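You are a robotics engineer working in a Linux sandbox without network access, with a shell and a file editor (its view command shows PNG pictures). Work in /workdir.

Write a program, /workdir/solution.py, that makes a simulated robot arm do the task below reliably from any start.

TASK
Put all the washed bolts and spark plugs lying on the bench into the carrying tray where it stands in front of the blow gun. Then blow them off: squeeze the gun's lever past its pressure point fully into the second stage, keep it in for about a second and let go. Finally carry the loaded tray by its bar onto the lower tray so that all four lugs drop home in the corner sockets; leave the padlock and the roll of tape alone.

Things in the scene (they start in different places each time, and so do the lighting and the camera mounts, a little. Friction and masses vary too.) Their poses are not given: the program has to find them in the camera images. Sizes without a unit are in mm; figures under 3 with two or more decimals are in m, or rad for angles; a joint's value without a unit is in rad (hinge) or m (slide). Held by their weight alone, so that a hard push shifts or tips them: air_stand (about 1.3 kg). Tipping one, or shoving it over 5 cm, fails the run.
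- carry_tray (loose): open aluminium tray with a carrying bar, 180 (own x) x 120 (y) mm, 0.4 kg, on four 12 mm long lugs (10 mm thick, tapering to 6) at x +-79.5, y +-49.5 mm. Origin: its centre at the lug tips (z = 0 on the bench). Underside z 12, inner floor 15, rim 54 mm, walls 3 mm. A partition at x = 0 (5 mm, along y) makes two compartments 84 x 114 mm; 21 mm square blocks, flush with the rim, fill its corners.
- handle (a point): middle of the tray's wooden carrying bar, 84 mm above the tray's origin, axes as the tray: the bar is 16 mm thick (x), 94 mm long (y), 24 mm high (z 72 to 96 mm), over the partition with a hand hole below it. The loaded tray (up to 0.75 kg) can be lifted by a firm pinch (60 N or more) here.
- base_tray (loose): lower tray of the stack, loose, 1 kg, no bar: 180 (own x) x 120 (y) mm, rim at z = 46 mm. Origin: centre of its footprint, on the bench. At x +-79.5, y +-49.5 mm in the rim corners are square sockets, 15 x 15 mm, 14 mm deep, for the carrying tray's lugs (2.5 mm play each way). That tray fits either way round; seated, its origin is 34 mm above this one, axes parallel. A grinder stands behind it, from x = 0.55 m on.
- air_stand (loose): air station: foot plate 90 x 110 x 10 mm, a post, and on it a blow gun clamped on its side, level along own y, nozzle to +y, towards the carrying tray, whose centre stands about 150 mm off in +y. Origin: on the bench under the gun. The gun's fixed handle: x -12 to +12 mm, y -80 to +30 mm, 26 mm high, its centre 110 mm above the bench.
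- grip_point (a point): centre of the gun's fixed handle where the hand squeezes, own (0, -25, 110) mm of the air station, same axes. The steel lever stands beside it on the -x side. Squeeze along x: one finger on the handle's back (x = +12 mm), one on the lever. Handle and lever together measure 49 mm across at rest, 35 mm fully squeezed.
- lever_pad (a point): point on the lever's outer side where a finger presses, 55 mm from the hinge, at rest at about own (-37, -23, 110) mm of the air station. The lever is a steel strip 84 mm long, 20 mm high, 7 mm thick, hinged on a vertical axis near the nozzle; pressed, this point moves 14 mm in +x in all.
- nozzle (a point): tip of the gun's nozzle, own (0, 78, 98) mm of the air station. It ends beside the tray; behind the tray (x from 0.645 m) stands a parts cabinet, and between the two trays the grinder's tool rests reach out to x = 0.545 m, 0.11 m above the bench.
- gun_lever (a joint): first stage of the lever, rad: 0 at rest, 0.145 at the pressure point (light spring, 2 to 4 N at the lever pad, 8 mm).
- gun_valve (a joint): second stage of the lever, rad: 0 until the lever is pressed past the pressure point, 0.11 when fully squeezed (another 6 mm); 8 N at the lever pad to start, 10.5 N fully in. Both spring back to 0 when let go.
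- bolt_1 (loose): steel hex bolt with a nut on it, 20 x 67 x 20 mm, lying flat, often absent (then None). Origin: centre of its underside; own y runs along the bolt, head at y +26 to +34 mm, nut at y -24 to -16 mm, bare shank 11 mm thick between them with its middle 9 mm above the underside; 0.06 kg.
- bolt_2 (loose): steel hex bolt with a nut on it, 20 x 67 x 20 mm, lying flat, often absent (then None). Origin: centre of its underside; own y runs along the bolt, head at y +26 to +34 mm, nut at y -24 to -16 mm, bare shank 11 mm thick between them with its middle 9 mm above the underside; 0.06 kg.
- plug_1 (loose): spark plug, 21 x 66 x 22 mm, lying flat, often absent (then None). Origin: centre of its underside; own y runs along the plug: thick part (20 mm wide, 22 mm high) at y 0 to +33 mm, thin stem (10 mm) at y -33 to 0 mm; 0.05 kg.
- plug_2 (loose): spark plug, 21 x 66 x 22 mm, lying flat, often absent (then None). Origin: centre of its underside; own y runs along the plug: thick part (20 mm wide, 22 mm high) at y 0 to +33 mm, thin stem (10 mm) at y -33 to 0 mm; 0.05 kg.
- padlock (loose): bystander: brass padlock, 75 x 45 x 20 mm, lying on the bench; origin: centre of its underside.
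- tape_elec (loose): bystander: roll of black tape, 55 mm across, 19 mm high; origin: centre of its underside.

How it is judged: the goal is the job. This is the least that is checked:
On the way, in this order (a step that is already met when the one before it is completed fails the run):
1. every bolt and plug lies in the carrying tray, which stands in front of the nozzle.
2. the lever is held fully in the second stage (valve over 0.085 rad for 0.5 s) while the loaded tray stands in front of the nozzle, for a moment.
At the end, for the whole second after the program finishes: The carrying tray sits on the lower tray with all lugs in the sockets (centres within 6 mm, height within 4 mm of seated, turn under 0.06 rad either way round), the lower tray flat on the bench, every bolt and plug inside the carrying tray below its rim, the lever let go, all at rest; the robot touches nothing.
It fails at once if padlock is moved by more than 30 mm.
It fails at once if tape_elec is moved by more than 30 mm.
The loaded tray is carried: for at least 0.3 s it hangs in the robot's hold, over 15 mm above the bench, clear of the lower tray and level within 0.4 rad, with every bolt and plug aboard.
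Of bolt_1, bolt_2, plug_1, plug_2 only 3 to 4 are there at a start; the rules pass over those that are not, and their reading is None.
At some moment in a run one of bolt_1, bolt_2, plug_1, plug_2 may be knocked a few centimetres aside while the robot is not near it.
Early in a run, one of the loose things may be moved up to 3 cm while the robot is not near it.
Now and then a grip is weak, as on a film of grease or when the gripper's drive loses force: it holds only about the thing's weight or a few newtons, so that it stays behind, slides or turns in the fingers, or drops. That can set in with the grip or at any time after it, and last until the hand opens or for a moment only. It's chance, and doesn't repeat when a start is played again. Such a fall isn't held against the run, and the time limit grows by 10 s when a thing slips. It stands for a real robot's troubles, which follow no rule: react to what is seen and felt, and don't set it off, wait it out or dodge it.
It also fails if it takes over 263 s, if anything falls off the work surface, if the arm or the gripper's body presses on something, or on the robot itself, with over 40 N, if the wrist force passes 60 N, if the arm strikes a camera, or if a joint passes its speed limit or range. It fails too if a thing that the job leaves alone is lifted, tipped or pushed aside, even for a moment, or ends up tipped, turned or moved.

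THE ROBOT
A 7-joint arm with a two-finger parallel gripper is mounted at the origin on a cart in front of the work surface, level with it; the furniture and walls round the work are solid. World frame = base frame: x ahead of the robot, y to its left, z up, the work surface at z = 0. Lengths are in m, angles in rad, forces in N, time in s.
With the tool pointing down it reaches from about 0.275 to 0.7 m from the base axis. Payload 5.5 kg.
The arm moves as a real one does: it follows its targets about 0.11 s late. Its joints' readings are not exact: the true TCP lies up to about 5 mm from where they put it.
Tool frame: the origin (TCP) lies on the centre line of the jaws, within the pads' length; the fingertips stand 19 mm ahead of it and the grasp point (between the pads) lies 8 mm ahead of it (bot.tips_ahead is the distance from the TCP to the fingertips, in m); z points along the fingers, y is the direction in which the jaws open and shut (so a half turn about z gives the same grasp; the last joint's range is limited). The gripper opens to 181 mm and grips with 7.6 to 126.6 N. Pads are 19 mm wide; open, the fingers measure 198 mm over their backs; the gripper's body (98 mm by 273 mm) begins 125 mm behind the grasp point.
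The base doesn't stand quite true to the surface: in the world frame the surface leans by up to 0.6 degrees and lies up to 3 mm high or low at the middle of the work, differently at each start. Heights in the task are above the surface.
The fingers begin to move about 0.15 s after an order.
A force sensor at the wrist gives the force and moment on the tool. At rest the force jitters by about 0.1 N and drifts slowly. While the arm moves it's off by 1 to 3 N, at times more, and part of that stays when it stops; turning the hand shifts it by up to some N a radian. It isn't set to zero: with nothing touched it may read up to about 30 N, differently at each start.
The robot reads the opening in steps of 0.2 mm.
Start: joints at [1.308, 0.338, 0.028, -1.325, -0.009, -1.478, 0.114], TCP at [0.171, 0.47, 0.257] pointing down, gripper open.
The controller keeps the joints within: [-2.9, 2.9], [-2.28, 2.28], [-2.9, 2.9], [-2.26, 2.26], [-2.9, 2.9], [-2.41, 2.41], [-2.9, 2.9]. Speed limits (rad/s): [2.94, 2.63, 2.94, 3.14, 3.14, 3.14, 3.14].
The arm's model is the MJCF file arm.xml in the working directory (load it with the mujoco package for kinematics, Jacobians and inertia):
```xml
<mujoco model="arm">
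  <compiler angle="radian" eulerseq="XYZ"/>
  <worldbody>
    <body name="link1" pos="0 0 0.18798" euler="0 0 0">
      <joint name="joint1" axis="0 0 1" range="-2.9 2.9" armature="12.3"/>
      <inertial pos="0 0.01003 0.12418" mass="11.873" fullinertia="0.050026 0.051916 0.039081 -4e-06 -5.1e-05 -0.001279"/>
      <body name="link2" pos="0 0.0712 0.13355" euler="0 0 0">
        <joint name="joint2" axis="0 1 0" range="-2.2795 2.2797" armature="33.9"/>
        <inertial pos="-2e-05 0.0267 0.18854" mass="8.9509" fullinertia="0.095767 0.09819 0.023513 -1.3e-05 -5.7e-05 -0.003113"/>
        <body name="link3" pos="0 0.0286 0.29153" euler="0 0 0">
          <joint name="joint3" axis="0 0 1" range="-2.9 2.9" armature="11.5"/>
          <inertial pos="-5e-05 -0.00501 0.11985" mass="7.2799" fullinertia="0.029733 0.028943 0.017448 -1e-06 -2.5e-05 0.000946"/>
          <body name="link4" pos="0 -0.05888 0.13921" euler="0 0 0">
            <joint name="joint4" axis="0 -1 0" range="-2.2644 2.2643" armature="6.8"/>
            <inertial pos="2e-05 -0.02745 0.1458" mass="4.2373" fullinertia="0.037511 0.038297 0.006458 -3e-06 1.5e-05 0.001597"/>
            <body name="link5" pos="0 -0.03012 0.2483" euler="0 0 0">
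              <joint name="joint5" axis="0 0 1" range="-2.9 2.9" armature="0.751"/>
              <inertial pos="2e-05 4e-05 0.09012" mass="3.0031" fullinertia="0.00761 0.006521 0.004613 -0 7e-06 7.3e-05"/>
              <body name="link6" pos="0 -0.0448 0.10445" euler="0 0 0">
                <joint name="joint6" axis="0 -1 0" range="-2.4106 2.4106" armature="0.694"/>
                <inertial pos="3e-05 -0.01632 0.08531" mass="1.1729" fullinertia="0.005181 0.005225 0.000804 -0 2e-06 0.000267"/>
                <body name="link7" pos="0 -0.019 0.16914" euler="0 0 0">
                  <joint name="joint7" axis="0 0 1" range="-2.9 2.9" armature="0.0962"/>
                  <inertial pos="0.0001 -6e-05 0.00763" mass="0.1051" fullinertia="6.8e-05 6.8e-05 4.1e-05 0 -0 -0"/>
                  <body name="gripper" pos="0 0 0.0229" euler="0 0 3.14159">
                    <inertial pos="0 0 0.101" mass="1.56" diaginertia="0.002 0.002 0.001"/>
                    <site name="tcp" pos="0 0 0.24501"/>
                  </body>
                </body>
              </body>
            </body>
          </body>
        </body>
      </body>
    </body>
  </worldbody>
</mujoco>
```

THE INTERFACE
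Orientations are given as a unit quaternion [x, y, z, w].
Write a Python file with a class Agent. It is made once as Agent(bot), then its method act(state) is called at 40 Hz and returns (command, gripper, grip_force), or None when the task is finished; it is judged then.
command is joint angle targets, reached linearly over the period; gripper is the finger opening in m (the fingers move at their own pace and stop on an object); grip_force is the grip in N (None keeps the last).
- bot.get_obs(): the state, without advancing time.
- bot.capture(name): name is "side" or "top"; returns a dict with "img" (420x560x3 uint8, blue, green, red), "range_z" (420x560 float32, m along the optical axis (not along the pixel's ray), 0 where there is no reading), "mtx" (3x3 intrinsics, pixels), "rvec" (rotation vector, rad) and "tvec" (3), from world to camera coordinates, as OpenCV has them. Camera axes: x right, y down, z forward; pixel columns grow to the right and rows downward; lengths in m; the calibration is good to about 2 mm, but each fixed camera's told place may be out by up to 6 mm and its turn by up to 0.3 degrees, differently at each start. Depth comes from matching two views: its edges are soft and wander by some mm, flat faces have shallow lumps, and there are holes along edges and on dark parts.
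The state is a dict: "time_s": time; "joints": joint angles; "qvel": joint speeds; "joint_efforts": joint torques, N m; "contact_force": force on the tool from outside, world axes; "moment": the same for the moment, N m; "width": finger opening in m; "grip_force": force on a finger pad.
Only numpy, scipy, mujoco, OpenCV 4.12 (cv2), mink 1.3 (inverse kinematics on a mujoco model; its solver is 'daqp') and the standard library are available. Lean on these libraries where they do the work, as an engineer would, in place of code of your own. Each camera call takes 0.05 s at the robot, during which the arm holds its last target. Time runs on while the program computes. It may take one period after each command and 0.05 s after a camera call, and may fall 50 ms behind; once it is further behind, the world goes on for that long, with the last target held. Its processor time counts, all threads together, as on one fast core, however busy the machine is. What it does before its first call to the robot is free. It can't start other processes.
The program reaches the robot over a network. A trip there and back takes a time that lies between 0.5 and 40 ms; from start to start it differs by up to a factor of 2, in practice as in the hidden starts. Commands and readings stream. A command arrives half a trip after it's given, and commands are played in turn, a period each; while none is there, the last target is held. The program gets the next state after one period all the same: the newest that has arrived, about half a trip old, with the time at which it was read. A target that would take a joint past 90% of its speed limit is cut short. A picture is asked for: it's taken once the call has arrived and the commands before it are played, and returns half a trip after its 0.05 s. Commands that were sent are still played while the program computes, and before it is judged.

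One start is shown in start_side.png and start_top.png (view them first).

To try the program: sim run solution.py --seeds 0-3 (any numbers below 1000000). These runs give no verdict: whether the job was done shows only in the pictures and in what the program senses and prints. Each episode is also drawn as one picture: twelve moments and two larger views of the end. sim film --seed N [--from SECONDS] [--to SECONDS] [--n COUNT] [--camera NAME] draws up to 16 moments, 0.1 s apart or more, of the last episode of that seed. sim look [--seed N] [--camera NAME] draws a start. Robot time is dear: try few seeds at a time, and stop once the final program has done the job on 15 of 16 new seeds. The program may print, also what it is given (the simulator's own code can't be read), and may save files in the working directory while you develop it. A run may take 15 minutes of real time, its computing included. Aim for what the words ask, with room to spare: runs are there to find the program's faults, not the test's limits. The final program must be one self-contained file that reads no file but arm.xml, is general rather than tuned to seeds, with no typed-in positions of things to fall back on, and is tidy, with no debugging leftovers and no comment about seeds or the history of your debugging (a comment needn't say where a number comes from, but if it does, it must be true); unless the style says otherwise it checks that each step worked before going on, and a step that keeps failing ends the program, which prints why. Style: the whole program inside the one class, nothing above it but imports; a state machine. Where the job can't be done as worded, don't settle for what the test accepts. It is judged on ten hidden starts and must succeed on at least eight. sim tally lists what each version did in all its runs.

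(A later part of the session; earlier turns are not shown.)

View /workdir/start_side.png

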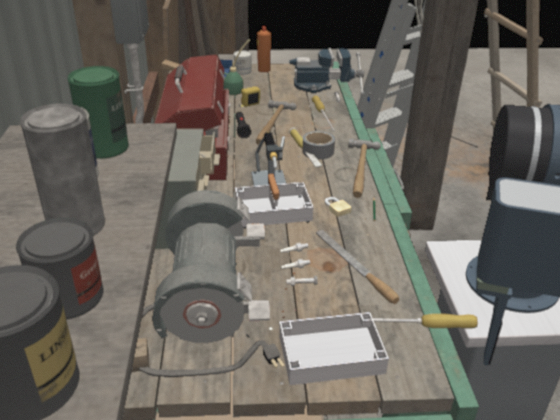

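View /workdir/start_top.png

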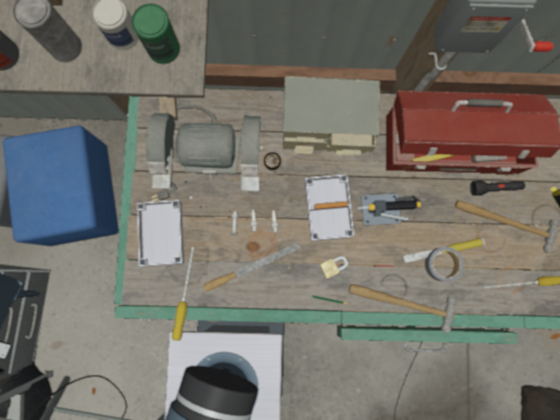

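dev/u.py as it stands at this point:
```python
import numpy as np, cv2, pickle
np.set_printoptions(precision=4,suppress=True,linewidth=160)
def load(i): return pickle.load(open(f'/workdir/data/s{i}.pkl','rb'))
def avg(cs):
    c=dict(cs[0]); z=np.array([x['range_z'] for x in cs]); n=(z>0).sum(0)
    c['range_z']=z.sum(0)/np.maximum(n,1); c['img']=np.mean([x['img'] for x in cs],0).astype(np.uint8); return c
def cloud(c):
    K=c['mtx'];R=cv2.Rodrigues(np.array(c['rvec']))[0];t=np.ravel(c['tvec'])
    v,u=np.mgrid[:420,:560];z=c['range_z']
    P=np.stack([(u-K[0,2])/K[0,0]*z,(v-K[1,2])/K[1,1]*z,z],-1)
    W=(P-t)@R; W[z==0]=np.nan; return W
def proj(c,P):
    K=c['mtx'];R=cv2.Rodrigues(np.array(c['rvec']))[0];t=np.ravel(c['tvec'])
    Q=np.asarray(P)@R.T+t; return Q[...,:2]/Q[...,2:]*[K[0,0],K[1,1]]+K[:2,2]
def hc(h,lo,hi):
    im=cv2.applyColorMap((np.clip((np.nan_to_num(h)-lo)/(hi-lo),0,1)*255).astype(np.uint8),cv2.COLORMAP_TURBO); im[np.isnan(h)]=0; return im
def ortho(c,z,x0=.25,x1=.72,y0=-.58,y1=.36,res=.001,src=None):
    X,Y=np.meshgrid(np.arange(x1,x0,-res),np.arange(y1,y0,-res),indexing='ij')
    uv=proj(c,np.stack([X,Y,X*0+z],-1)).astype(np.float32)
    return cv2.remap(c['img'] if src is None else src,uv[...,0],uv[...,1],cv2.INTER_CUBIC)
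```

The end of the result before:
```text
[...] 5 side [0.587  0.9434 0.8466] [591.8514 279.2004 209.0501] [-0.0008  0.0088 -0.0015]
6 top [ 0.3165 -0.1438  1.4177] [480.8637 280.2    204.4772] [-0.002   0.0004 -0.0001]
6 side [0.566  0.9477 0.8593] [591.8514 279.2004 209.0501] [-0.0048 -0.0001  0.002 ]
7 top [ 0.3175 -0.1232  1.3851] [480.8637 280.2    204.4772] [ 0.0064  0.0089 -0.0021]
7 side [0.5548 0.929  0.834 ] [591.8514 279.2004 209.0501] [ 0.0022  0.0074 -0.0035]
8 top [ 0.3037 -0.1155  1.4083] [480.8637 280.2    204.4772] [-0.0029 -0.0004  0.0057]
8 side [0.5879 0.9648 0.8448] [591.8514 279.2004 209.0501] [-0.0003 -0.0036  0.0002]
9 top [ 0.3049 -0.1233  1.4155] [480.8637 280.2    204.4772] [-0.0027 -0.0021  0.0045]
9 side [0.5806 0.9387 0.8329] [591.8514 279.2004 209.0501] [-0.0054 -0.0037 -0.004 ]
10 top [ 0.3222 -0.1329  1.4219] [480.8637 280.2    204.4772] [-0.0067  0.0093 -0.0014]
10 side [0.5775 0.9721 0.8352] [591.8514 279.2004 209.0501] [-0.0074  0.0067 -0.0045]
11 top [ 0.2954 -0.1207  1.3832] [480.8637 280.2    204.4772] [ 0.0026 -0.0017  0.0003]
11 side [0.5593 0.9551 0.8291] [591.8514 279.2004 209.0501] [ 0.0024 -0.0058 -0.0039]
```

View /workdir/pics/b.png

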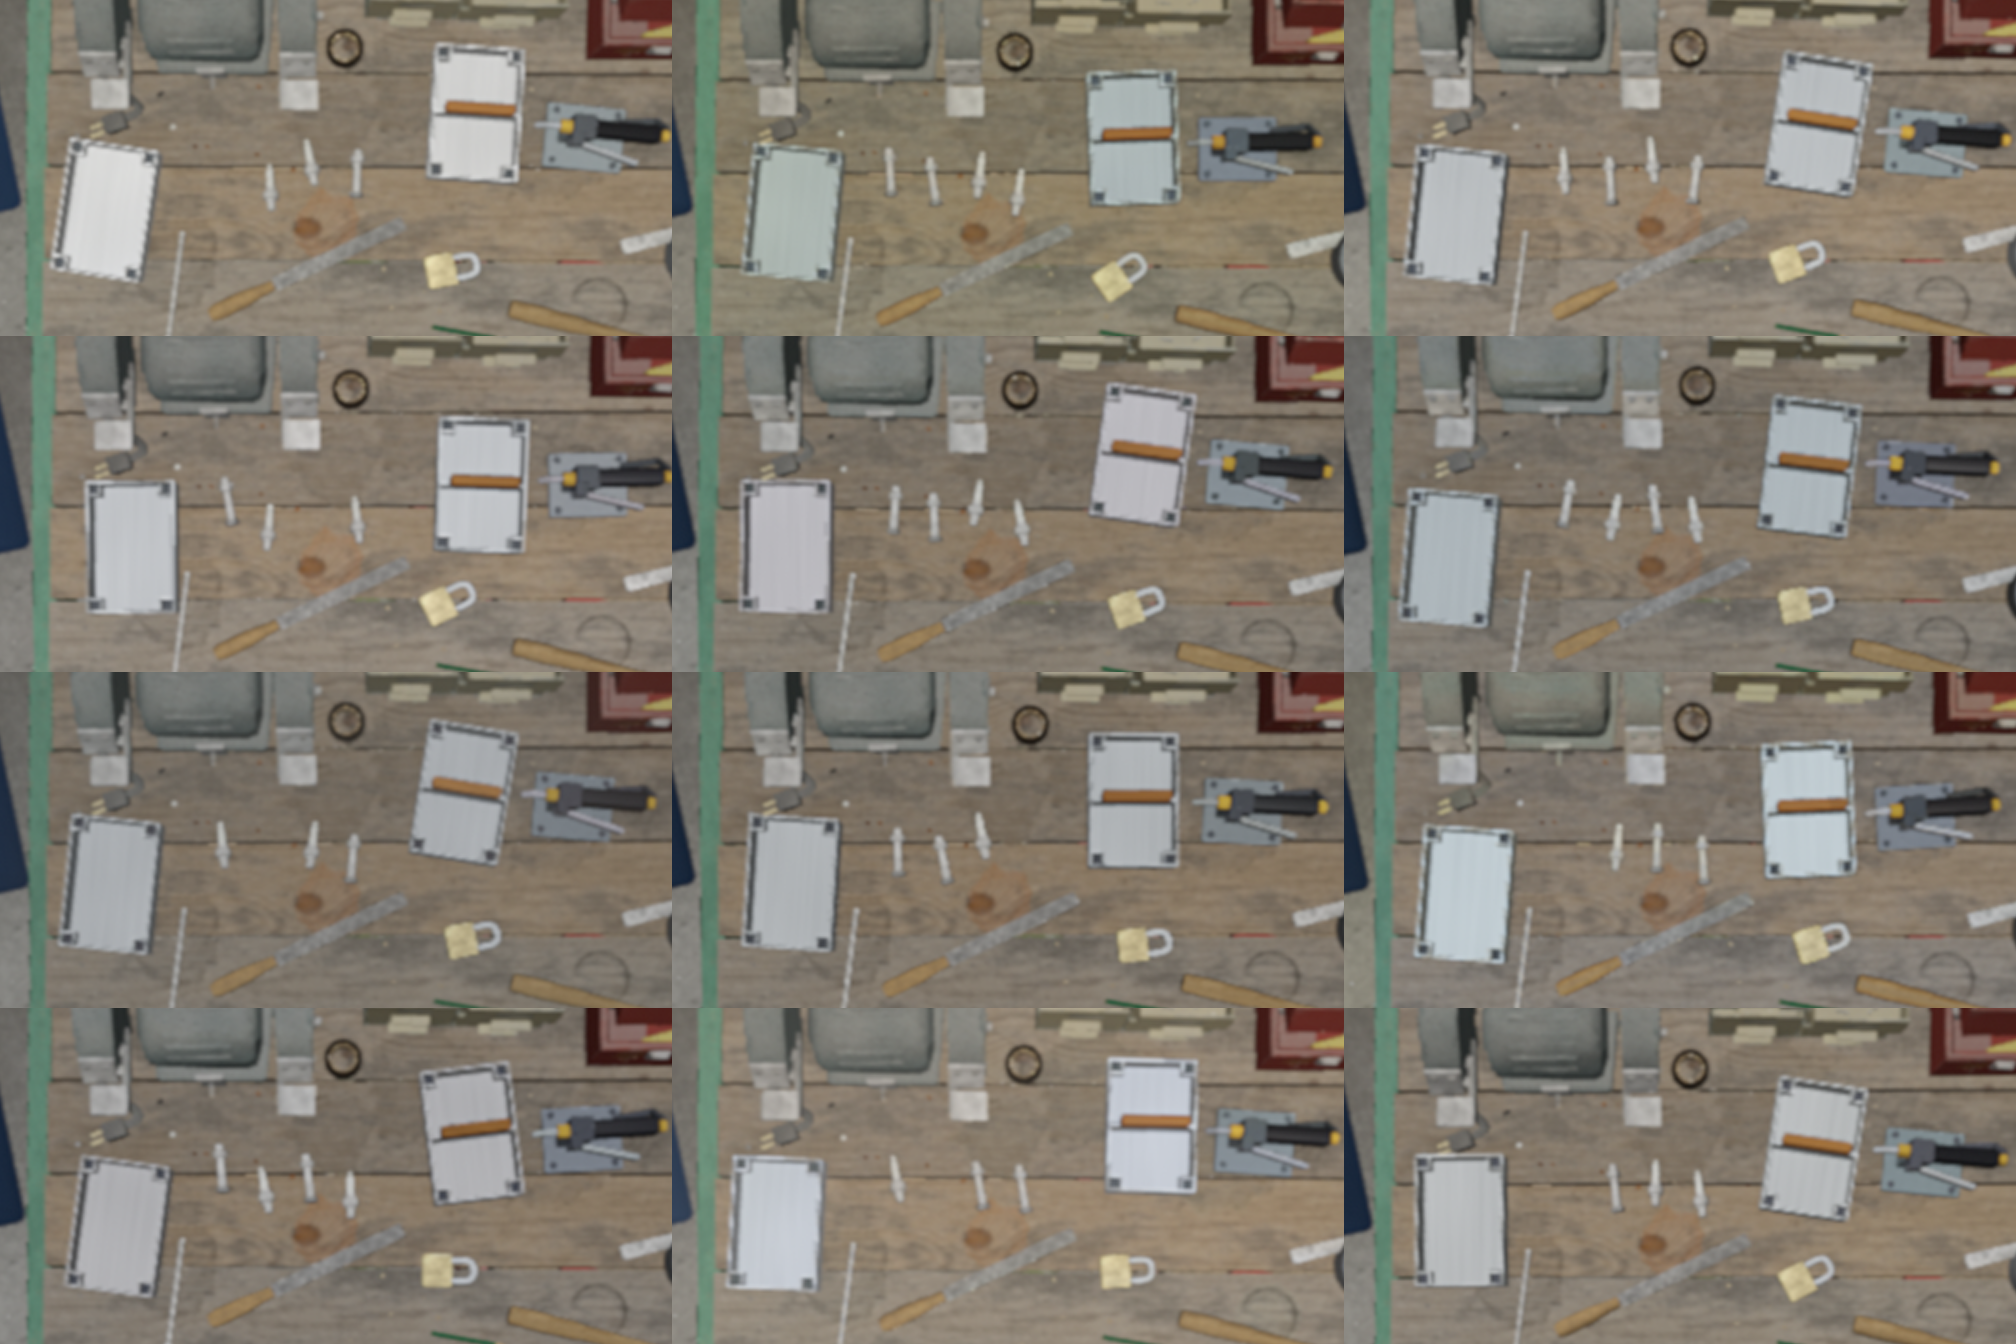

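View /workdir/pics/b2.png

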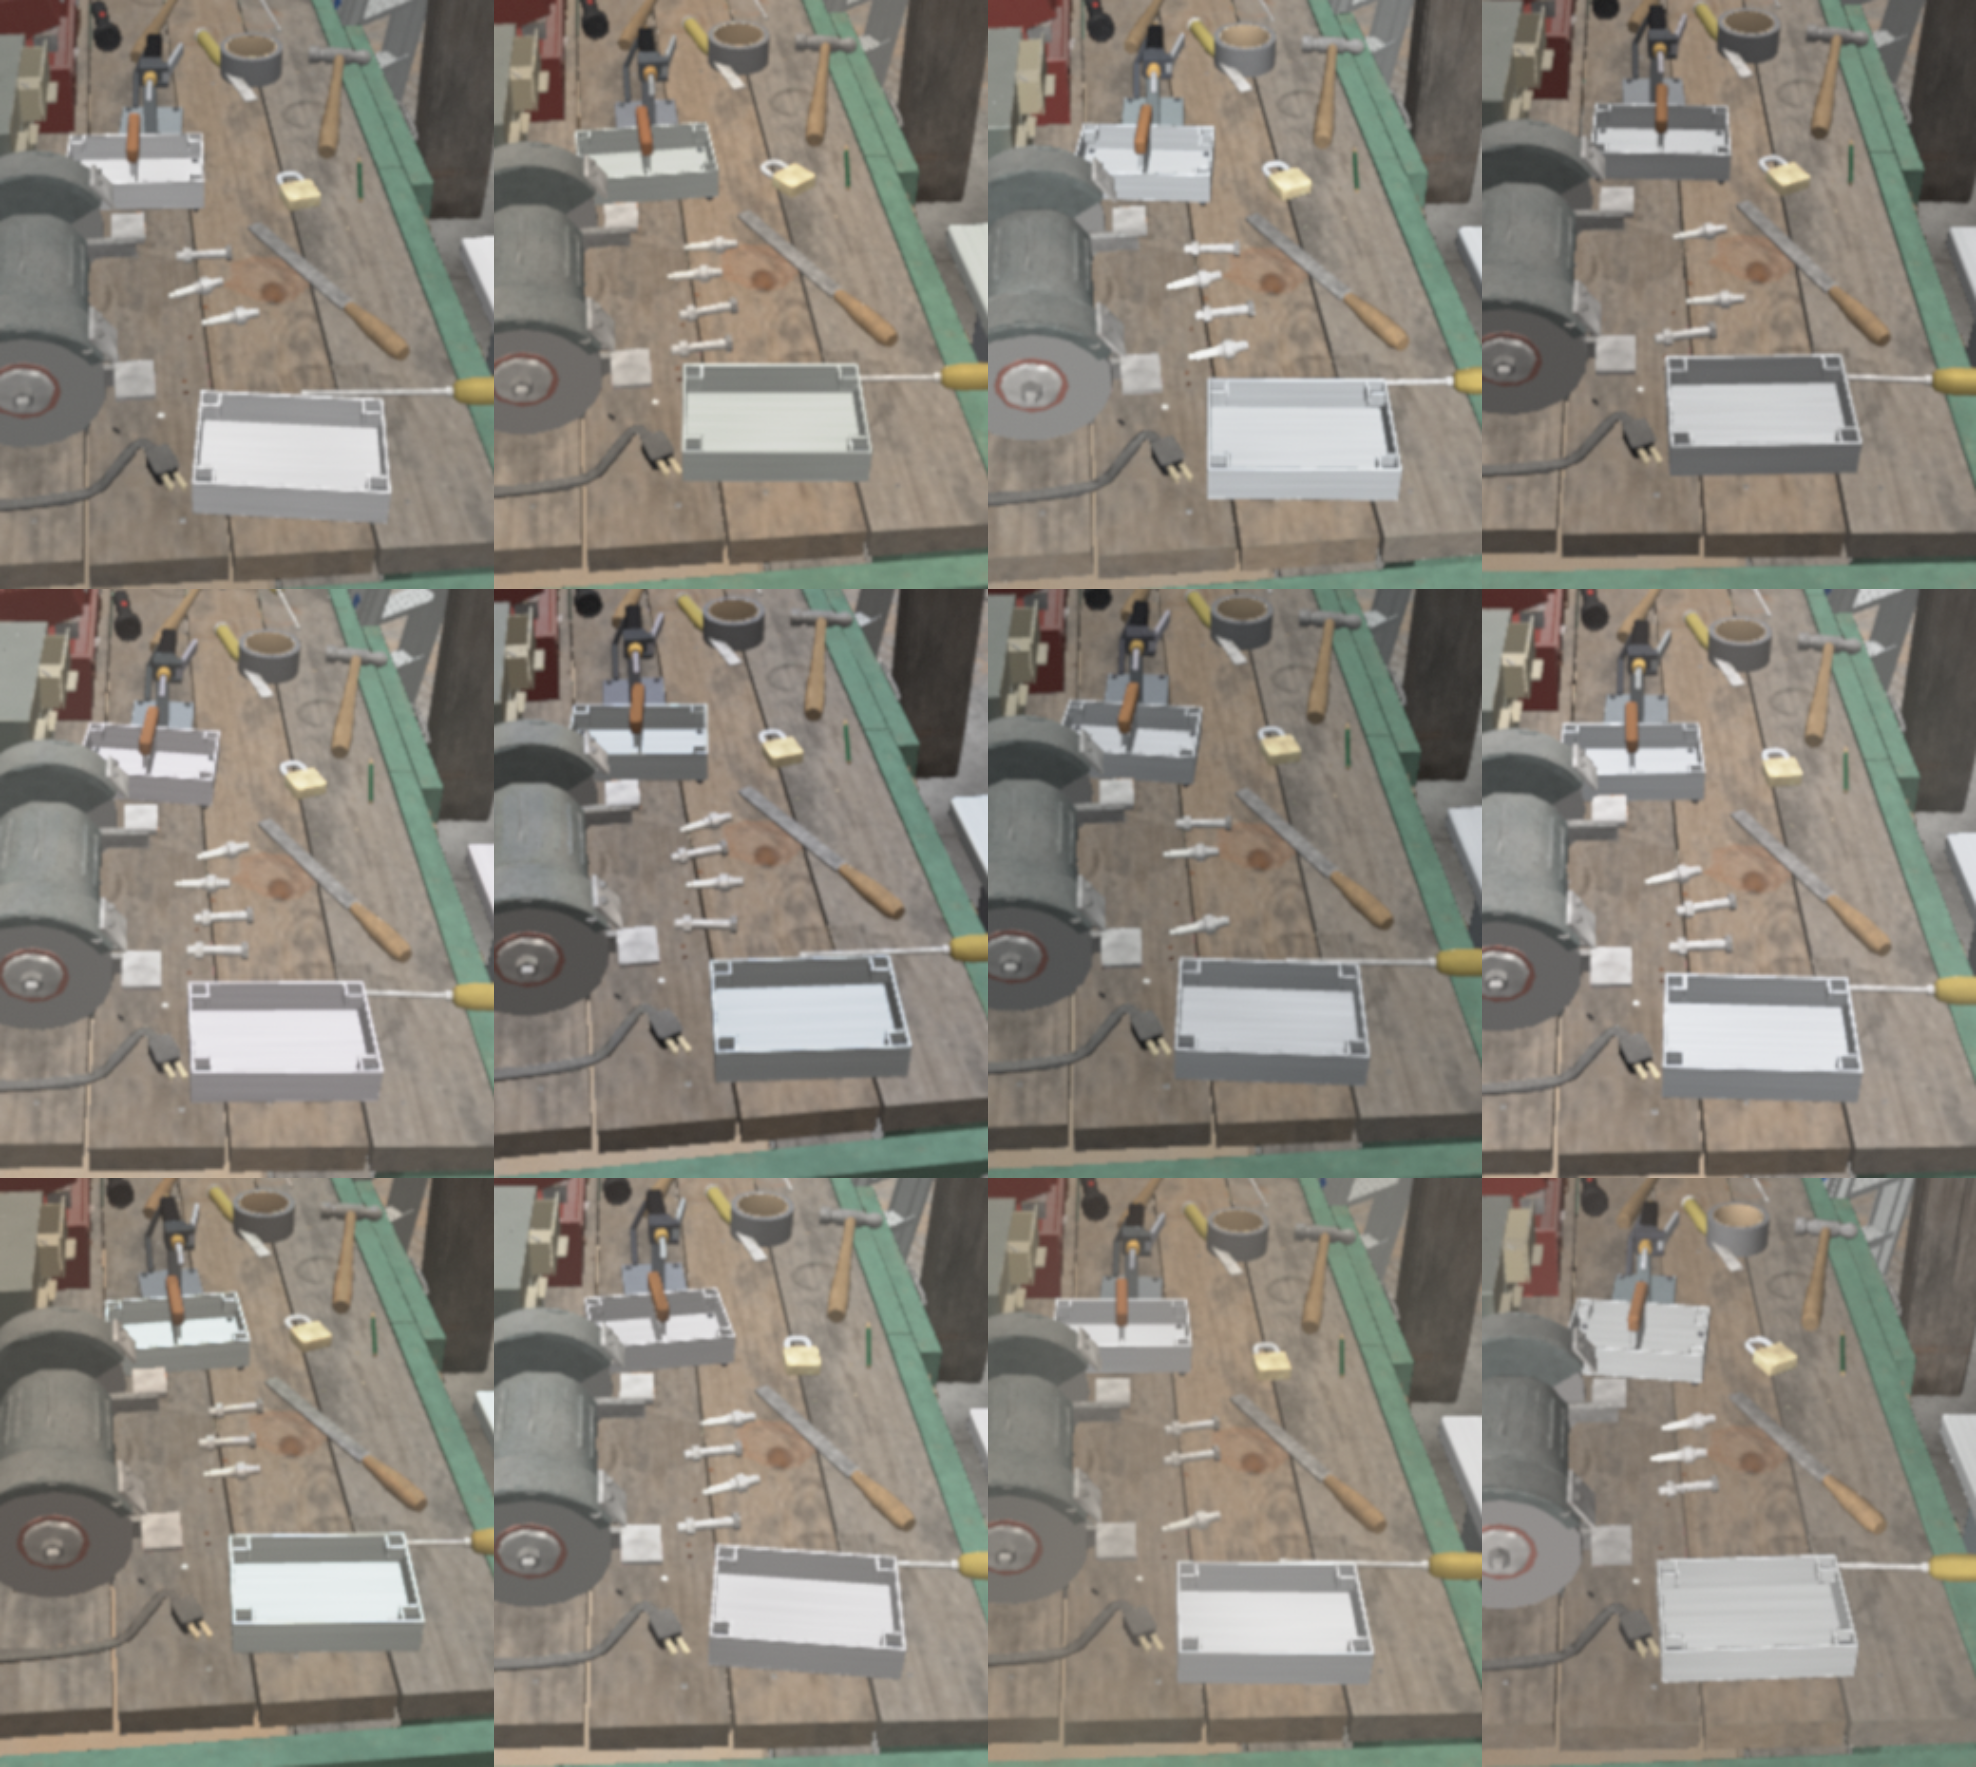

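```bash
cd /workdir/dev; cat > c.py <<'E'
from u import *
import mujoco
d=load(6);W=cloud(avg(d['top'])).reshape(-1,3);W=W[~np.isnan(W[:,0])]
xs=np.arange(.78,.24,-.02);ys=np.arange(.36,-.62,-.03)
print('     '+' '.join('%3d'%round(y*100) for y in ys))
for x in xs:
    r=[]
    for y in ys:
        m=(abs(W[:,0]-x)<.01)&(abs(W[:,1]-y)<.015); r.append('%3d'%(W[m,2].max()*1000) if m.any() and W[m,2].max()>.008 else '  .' if m.any() else '  ?')
    print('%.2f '%x+' '.join(r))
m=mujoco.MjModel.from_xml_path('../arm.xml');D=mujoco.MjData(m);D.qpos[:]=d['state']['joints'];mujoco.mj_forward(m,D);print(D.site_xpos,D.site_xmat.reshape(3,3),D.xpos)
E
python c.py
cat > ex.py <<'E'
import numpy as np, pickle, mujoco, mink
from scipy.spatial.transform import Rotation as Ro
class Agent:
    def __init__(s, bot):
        s.m=mujoco.MjModel.from_xml_path('arm.xml'); s.c=mink.Configuration(s.m); s.k=mink.Configuration(s.m)
        s.t=mink.FrameTask('tcp','site',1,.5); s.pt=mink.PostureTask(s.m,[0,0,2e-3,0,0,0,0]); s.pt.set_target(np.zeros(7))
        s.bot=bot; s.g=s.run(); s.w=.18
    def R(s,yaw,tilt): return (Ro.from_euler('y',-tilt)*Ro.from_euler('z',yaw)*Ro.from_euler('x',np.pi)).as_matrix()
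    def cmd(s,p):
        s.p=np.array(p,float); s.t.set_target(mink.SE3.from_rotation_and_translation(mink.SO3.from_matrix(s.R(*p[3:])),s.p[:3]))
        for _ in range(3): s.c.integrate_inplace(mink.solve_ik(s.c,[s.t,s.pt],1,'daqp',1e-5),1)
        return s.c.q.copy(),s.w,20
    def fk(s): s.k.update(s.st['joints']); return s.k.get_transform_frame_to_world('tcp','site')
    def mv(s,p,T):
        a=s.p.copy();n=int(T*40)
        for i in range(1,n+1):
            u=i/n; yield s.cmd(a+(np.array(p)-a)*(10*u**3-15*u**4+6*u**5))
        e=[]
        for i in range(32):
            yield s.cmd(s.p)
            if i%8==7: e.append(np.round((s.fk().translation()-s.p[:3])*1e3,2))
        print(p,e,s.st['contact_force'].round(1),s.st['joints'].round(2),s.st['width'])
    def snap(s): s.log.append(dict(st=s.st,T=s.fk().as_matrix(),**{n:[s.bot.capture(n) for _ in range(3)] for n in('top','side')}))
    def run(s):
        s.log=[]; s.c.update(s.st['joints']); T=s.fk(); R=T.rotation().as_matrix()
        y0=np.arctan2(R[1,0],R[0,0]); print('yaw',y0); s.p=np.r_[T.translation(),y0,0]; Y=round(y0/np.pi)*np.pi
        s.snap(); s.w=.05; ww=[]
        for i in range(60): yield s.cmd(s.p); ww.append(s.st['width'])
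        print(np.round(ww[::3],4))
        yield from s.mv([.42,.1,.25,Y,0],2.5); s.snap()
        for p in([.47,.08,.08,Y,.6],[.47,-.15,.08,Y,.6],[.42,-.42,.1,Y,.6],[.45,-.17,.1,Y,.45],[.45,-.17,.04,Y,0]):
            if abs(p[1]-s.p[1])>.24:
                yield from s.mv(s.p+[0,0,.1,0,0],1); yield from s.mv(np.array(p)+[0,0,.1,0,0],1.5)
            yield from s.mv(p,1.6); s.snap()
        f0=s.st['contact_force']
        for i in range(200):
            yield s.cmd(s.p-[0,0,.01/40,0,0]); f=s.st['contact_force']-f0
            if i%8==0 or f[2]>2: print(i,s.p[2].round(4),s.fk().translation().round(4),f.round(1))
            if f[2]>5: break
        for i in range(12):
            yield s.cmd(s.p); print(s.fk().translation().round(4),(s.st['contact_force']-f0).round(1))
        s.snap()
        yield from s.mv([.43,.05,.15,Y+np.pi/2,0],2);s.snap()
        yield from s.mv([.43,.22,.14,Y+np.pi/2,0],2);s.snap()
        pickle.dump(s.log,open('/workdir/data/ex.pkl','wb'))
    def act(s,st): s.st=st; return next(s.g,None)
E
cd ..; sim run dev/ex.py --seeds 0; ls pics
```

```text
      36  33  30  27  24  21  18  15  12   9   6   3   0  -3  -6  -9 -12 -15 -18 -21 -24 -27 -30 -33 -36 -39 -42 -45 -48 -51 -54 -57 -60
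0.78 563 563 561 413 410 413 412 529 532 529 412 411  15  59  38  68   . 189 193 194 191 190 192 193 193 194 168 189 202 202 205 203 227
0.76 530 558 413 413 412 412 412 417 525 466 412 412  41 124 114 100   . 192 191 194 192 192 191 192 193 194 165 207 212 217 217 216 221
0.74 412 412 412 413 412 413 412 412 414 411 413 413 111 162 172 168   . 192 193 193 191 193 193 191 194 192 157 215 217 221 221 218 221
0.72 413 412 412 414 412 412 414 412 414 413 414 412 155 166 190 189   . 193 194 192 188 194 195 192 195 195 162 219 219 221 224 221 222
0.70 412 409 411 411 412 412 413 410 412 411 412 410 175 186 198 193   . 192 192 190 188 192 195 192 196 196 152 220 223 221 222 221 223
0.68   .   .   .  30 126 198 203 202 178 178 176 182 183 184 203 198   8  91 113 164 175 150 155 162 159 158 121 217 225 222 222 221 224
0.66   ?   .   .  39 129 197 202 201 178 179 179 183 181 167 205 201  13   8   .   .  13  15 164 168 168 161   . 213 223 222 222 219 221
0.64   .   .   .  23  97 190 201 200 173 177 177 178 179 162 202 198  13  10   .   .  38  36  27  24  24   .   . 194 203 176  98  95  91
0.62   .   .   .  12  36 184 193 190 163 170 169 171 168 147 195 192   9  12   .   .  37  34  27  37  38   .   .   .   .   .   .   .  17
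0.60   .   .   .   .  31 174 184 178  12 144 151 151 144 162 181 180   .   .   .   .  18  19  18  39  40   .   .   .   .   .   .   .   .
0.58   .   .   .   .  41 159 179 156   .   .   .   .   . 132 168 168   .   .   .   8  32  36  27  23  25  12  19  23   .   .   .   .   .
0.56   ?   .   .   .  40 107 117 116   .   .   .   .   . 104 114 114   .   .   .  15  82  83  79  69  36  30  80  47  57  48  50  18   .
0.54   .   .   .   .   8  97  27   .   .   .   .   .   .  14 103   .   .   .   .  18  83  84  87  84  61 117 120 111 113 110  91  28   .
0.52   .   .   .  20  30  16  16  22   .   .   .   .   .   .   .   .   .   .   .  20  18  18  18  28  22 120 127 123 122 120  94  14   .
0.50   .   .   .  23  31  16  18  34  27   .   .   .   .   .   .   .   .   .   .  29  27  20  18  27  14  12  94  85  79  53   .   .   .
0.48   .   .   .  20  20   9  10  26   .   .   .   .   .   .  10  12   8   .   .  39  41  32  30  37   .   .   .   9  35  15   .   .   .
0.46   .   .   .  22  12  12   9  20   .   .  16  13   .   .  10  12   .   .   .  36  39  33  40  44   .   .   .   .   .   9   .   .   .
0.44   .   .   .  25  14  10   .  24   .   .   8   .   .   .   .   .   8   .   .   .   .   .  11  24   .   .   .   .   .   9   .   .   .
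0.42   .   .   .  22  14  11   .  21   .   8   .   .   .   .   .   .   .   .   .   .   .   .   .   .   .   .   .   .   .   .   .   .  15
0.40   .   .   .  21   8  11   9  18   .   .   .   .   .   .   .   .   .   9  11   .   .   .   .   .   .   .   .   .   .   8  10  34  38
0.38   ?   .   .  20  10  12  12  20   .   8   .   .   .   .   .   9  12  13  12   .   .  13  15   .   .   .   .   .   .  15  15  39  37
0.36   ?   .   .  27  28  10  25  31   8  10   .   .   .   .   .  17  14   .   .   .   .  24  27   .   .   .   .   .   .   .   .  42  35
0.34   .   .   .  27  29  15  32  35   .   .   .   .   .   .  11  17   .   .   .   .   .  25  26  10   .   .   .   .   .   .   .  44  40
0.32   .   .   .   .   .  10  23  15   8   .   .  12  20  16  12   8   .   .   .   .   .  16  17   .   8   9   .   .   .   .   .  39  41
0.30   ?   .   .   .   .   .   .   .   9   .  24  29  25  18   .   .   .   .   .   .   .   .   8   .  15  10   .   .   .   8   .   .   9
0.28   .   .   .   .   .   .   .   .   8   .  29  32   8   .   .   .   .   .   .   .   .   .   9   8  27  29  31  25  13  10   .   .   .
0.26   .   .   .   .   .   .   .   .  11   .  14  10   .   .   .   .   .   .   .   .   .   9   9   .  15  24  26  29  28  25  19   .   .
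[[0.1712 0.4695 0.2571]] [[ 0.3427  0.9395 -0.0004]
 [ 0.9395 -0.3427 -0.0009]
 [-0.001  -0.0001 -1.    ]] [[ 0.      0.      0.    ]
 [ 0.      0.      0.188 ]
 [-0.0688  0.0185  0.3215]
 [-0.0712  0.1195  0.5965]
 [-0.0019  0.1503  0.7273]
 [ 0.0851  0.3837  0.7038]
 [ 0.1529  0.4743  0.6941]
 [ 0.1713  0.4697  0.525 ]
 [ 0.1713  0.4697  0.5021]]
seed 0: stopped at 28.12 s: the force at the wrist passed 60 N (28.12 s)
  peaks (forces smoothed over 0.04 s; joint_speed as a share of its limit): {'wrist_N': 60.29, 'joint_speed': 0.97}
  printed:
    yaw 1.2210471083737076
    [0.1809 0.1809 0.1806 0.1705 0.1555 0.1394 0.1231 0.1067 0.0904 0.074
     0.0579 0.0517 0.0503 0.05   0.05   0.05   0.05   0.05   0.05   0.05  ]
    [0.42, 0.1, 0.25, 0.0, 0] [array([-0.58,  1.1 , -0.08]), array([-0.28,  0.78,  0.2 ]), array([-0.14,  0.32, -0.15]), array([-0.04,  0.01, -0.13])] [  5.9   6.3 -13.9] [ 0.36  0.19 -0.   -1.55  0.   -1.41  0.36] 0.050008000000000004
    [0.47, 0.08, 0.08, 0.0, 0.6] [array([2.15, 2.1 , 0.49]), array([2.77, 2.79, 1.56]), array([2.86, 2.79, 1.63]), array([2.89, 2.77, 1.65])] [  5.8   6.4 -12.5] [ 1.17  0.47 -0.73 -2.26  0.55  0.01  0.02] 0.050008000000000004
    [0.47, -0.15, 0.08, 0.0, 0.6] [array([-7.47,  2.6 , -4.26]), array([-6.8 ,  3.53, -4.39]), array([-2.23,  1.22, -1.46]), array([-0.83,  0.59, -0.58])] [  5.4   6.1 -12.4] [-0.51  0.19 -0.   -2.25  1.04 -0.33 -1.45] 0.050008000000000004
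    [ 0.47 -0.15  0.18  0.    0.6 ] [array([-0.63, -0.02, -1.85]), array([-0.41,  0.32, -1.28]), array([-0.12,  0.39, -0.38]), array([-0.09,  0.41, -0.3 ])] [  5.7   6.5 -12.4] [-0.42 -0.04  0.   -2.17  0.49 -0.51 -0.79] 0.050008000000000004
    [ 0.42 -0.42  0.2   0.    0.6 ] [array([0.69, 0.88, 1.22]), array([0.3 , 0.69, 0.67]), array([ 0.16, -0.14,  0.29]), array([ 0.1 , -0.19,  0.23])] [  5.8   6.5 -12.4] [-1.09  0.33 -0.   -1.62  0.64 -0.99 -1.4 ] 0.050008000000000004
    [0.42, -0.42, 0.1, 0.0, 0.6] [array([0.87, 0.37, 0.29]), array([0.87, 0.36, 0.29]), array([0.88, 0.36, 0.29]), array([0.82, 0.33, 0.29])] [  5.7   6.8 -12.4] [-1.1   0.47  0.   -1.73  0.78 -0.8  -1.62] 0.050008000000000004
    [ 0.42 -0.42  0.2   0.    0.6 ] [array([-1.88, -0.57, -0.93]), array([-1.06, -0.42, -0.53]), array([-0.25,  0.  , -0.37]), array([-0.13,  0.02, -0.31])] [  5.7   6.5 -12.5] [-1.09  0.33 -0.   -1.63  0.64 -0.99 -1.4 ] 0.050008000000000004
    [ 0.45 -0.17  0.2   0.    0.45] [array([1.34, 1.13, 2.29]), array([0.87, 0.65, 1.83]), array([0.34, 0.55, 0.4 ]), array([0.22, 0.49, 0.1 ])] [  5.9   6.6 -12.8] [-0.41 -0.02  0.   -2.01  0.26 -0.75 -0.57] 0.050008000000000004
    [0.45, -0.17, 0.1, 0.0, 0.45] [array([ 0.01, -0.37,  0.21]), array([ 0.02, -0.36,  0.21]), array([ 0.02, -0.36,  0.21]), array([ 0.02, -0.35,  0.21])] [  5.9   6.4 -12.8] [-0.43  0.14 -0.   -2.16  0.42 -0.46 -0.76] 0.050008000000000004
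    [0.45, -0.17, 0.04, 0.0, 0] [array([-3.13,  0.74, -1.4 ]), array([-3.14,  0.74, -1.39]), array([-3.14,  0.74, -1.39]), array([-3.14,  0.74, -1.39])] [-1.1  7.6 33.3] [-0.25  0.5  -0.   -1.77  0.   -0.88 -0.25] 0.050008000000000004
    0 0.0398 [ 0.4469 -0.1693  0.0386] [ 0.2 -0.   0. ]
    7 0.038 [ 0.4468 -0.1693  0.0386] [ 0.4 -0.1  2.4]
    8 0.0378 [ 0.4468 -0.1692  0.0385] [1.2 0.1 4.9]
    9 0.0375 [ 0.4468 -0.1692  0.0384] [2.1 0.1 8. ]
    [ 0.4467 -0.1692  0.0383] [ 3.  -0.4 10.9]
    [ 0.4467 -0.1692  0.0382] [ 3.9 -0.7 13.4]
seed 0 drawn, picture: /workdir/pics/film_13_0.png
1 run
a_side.png
a_top.png
b.png
b2.png
film_13_0.png
```

View /workdir/pics/film_13_0.png

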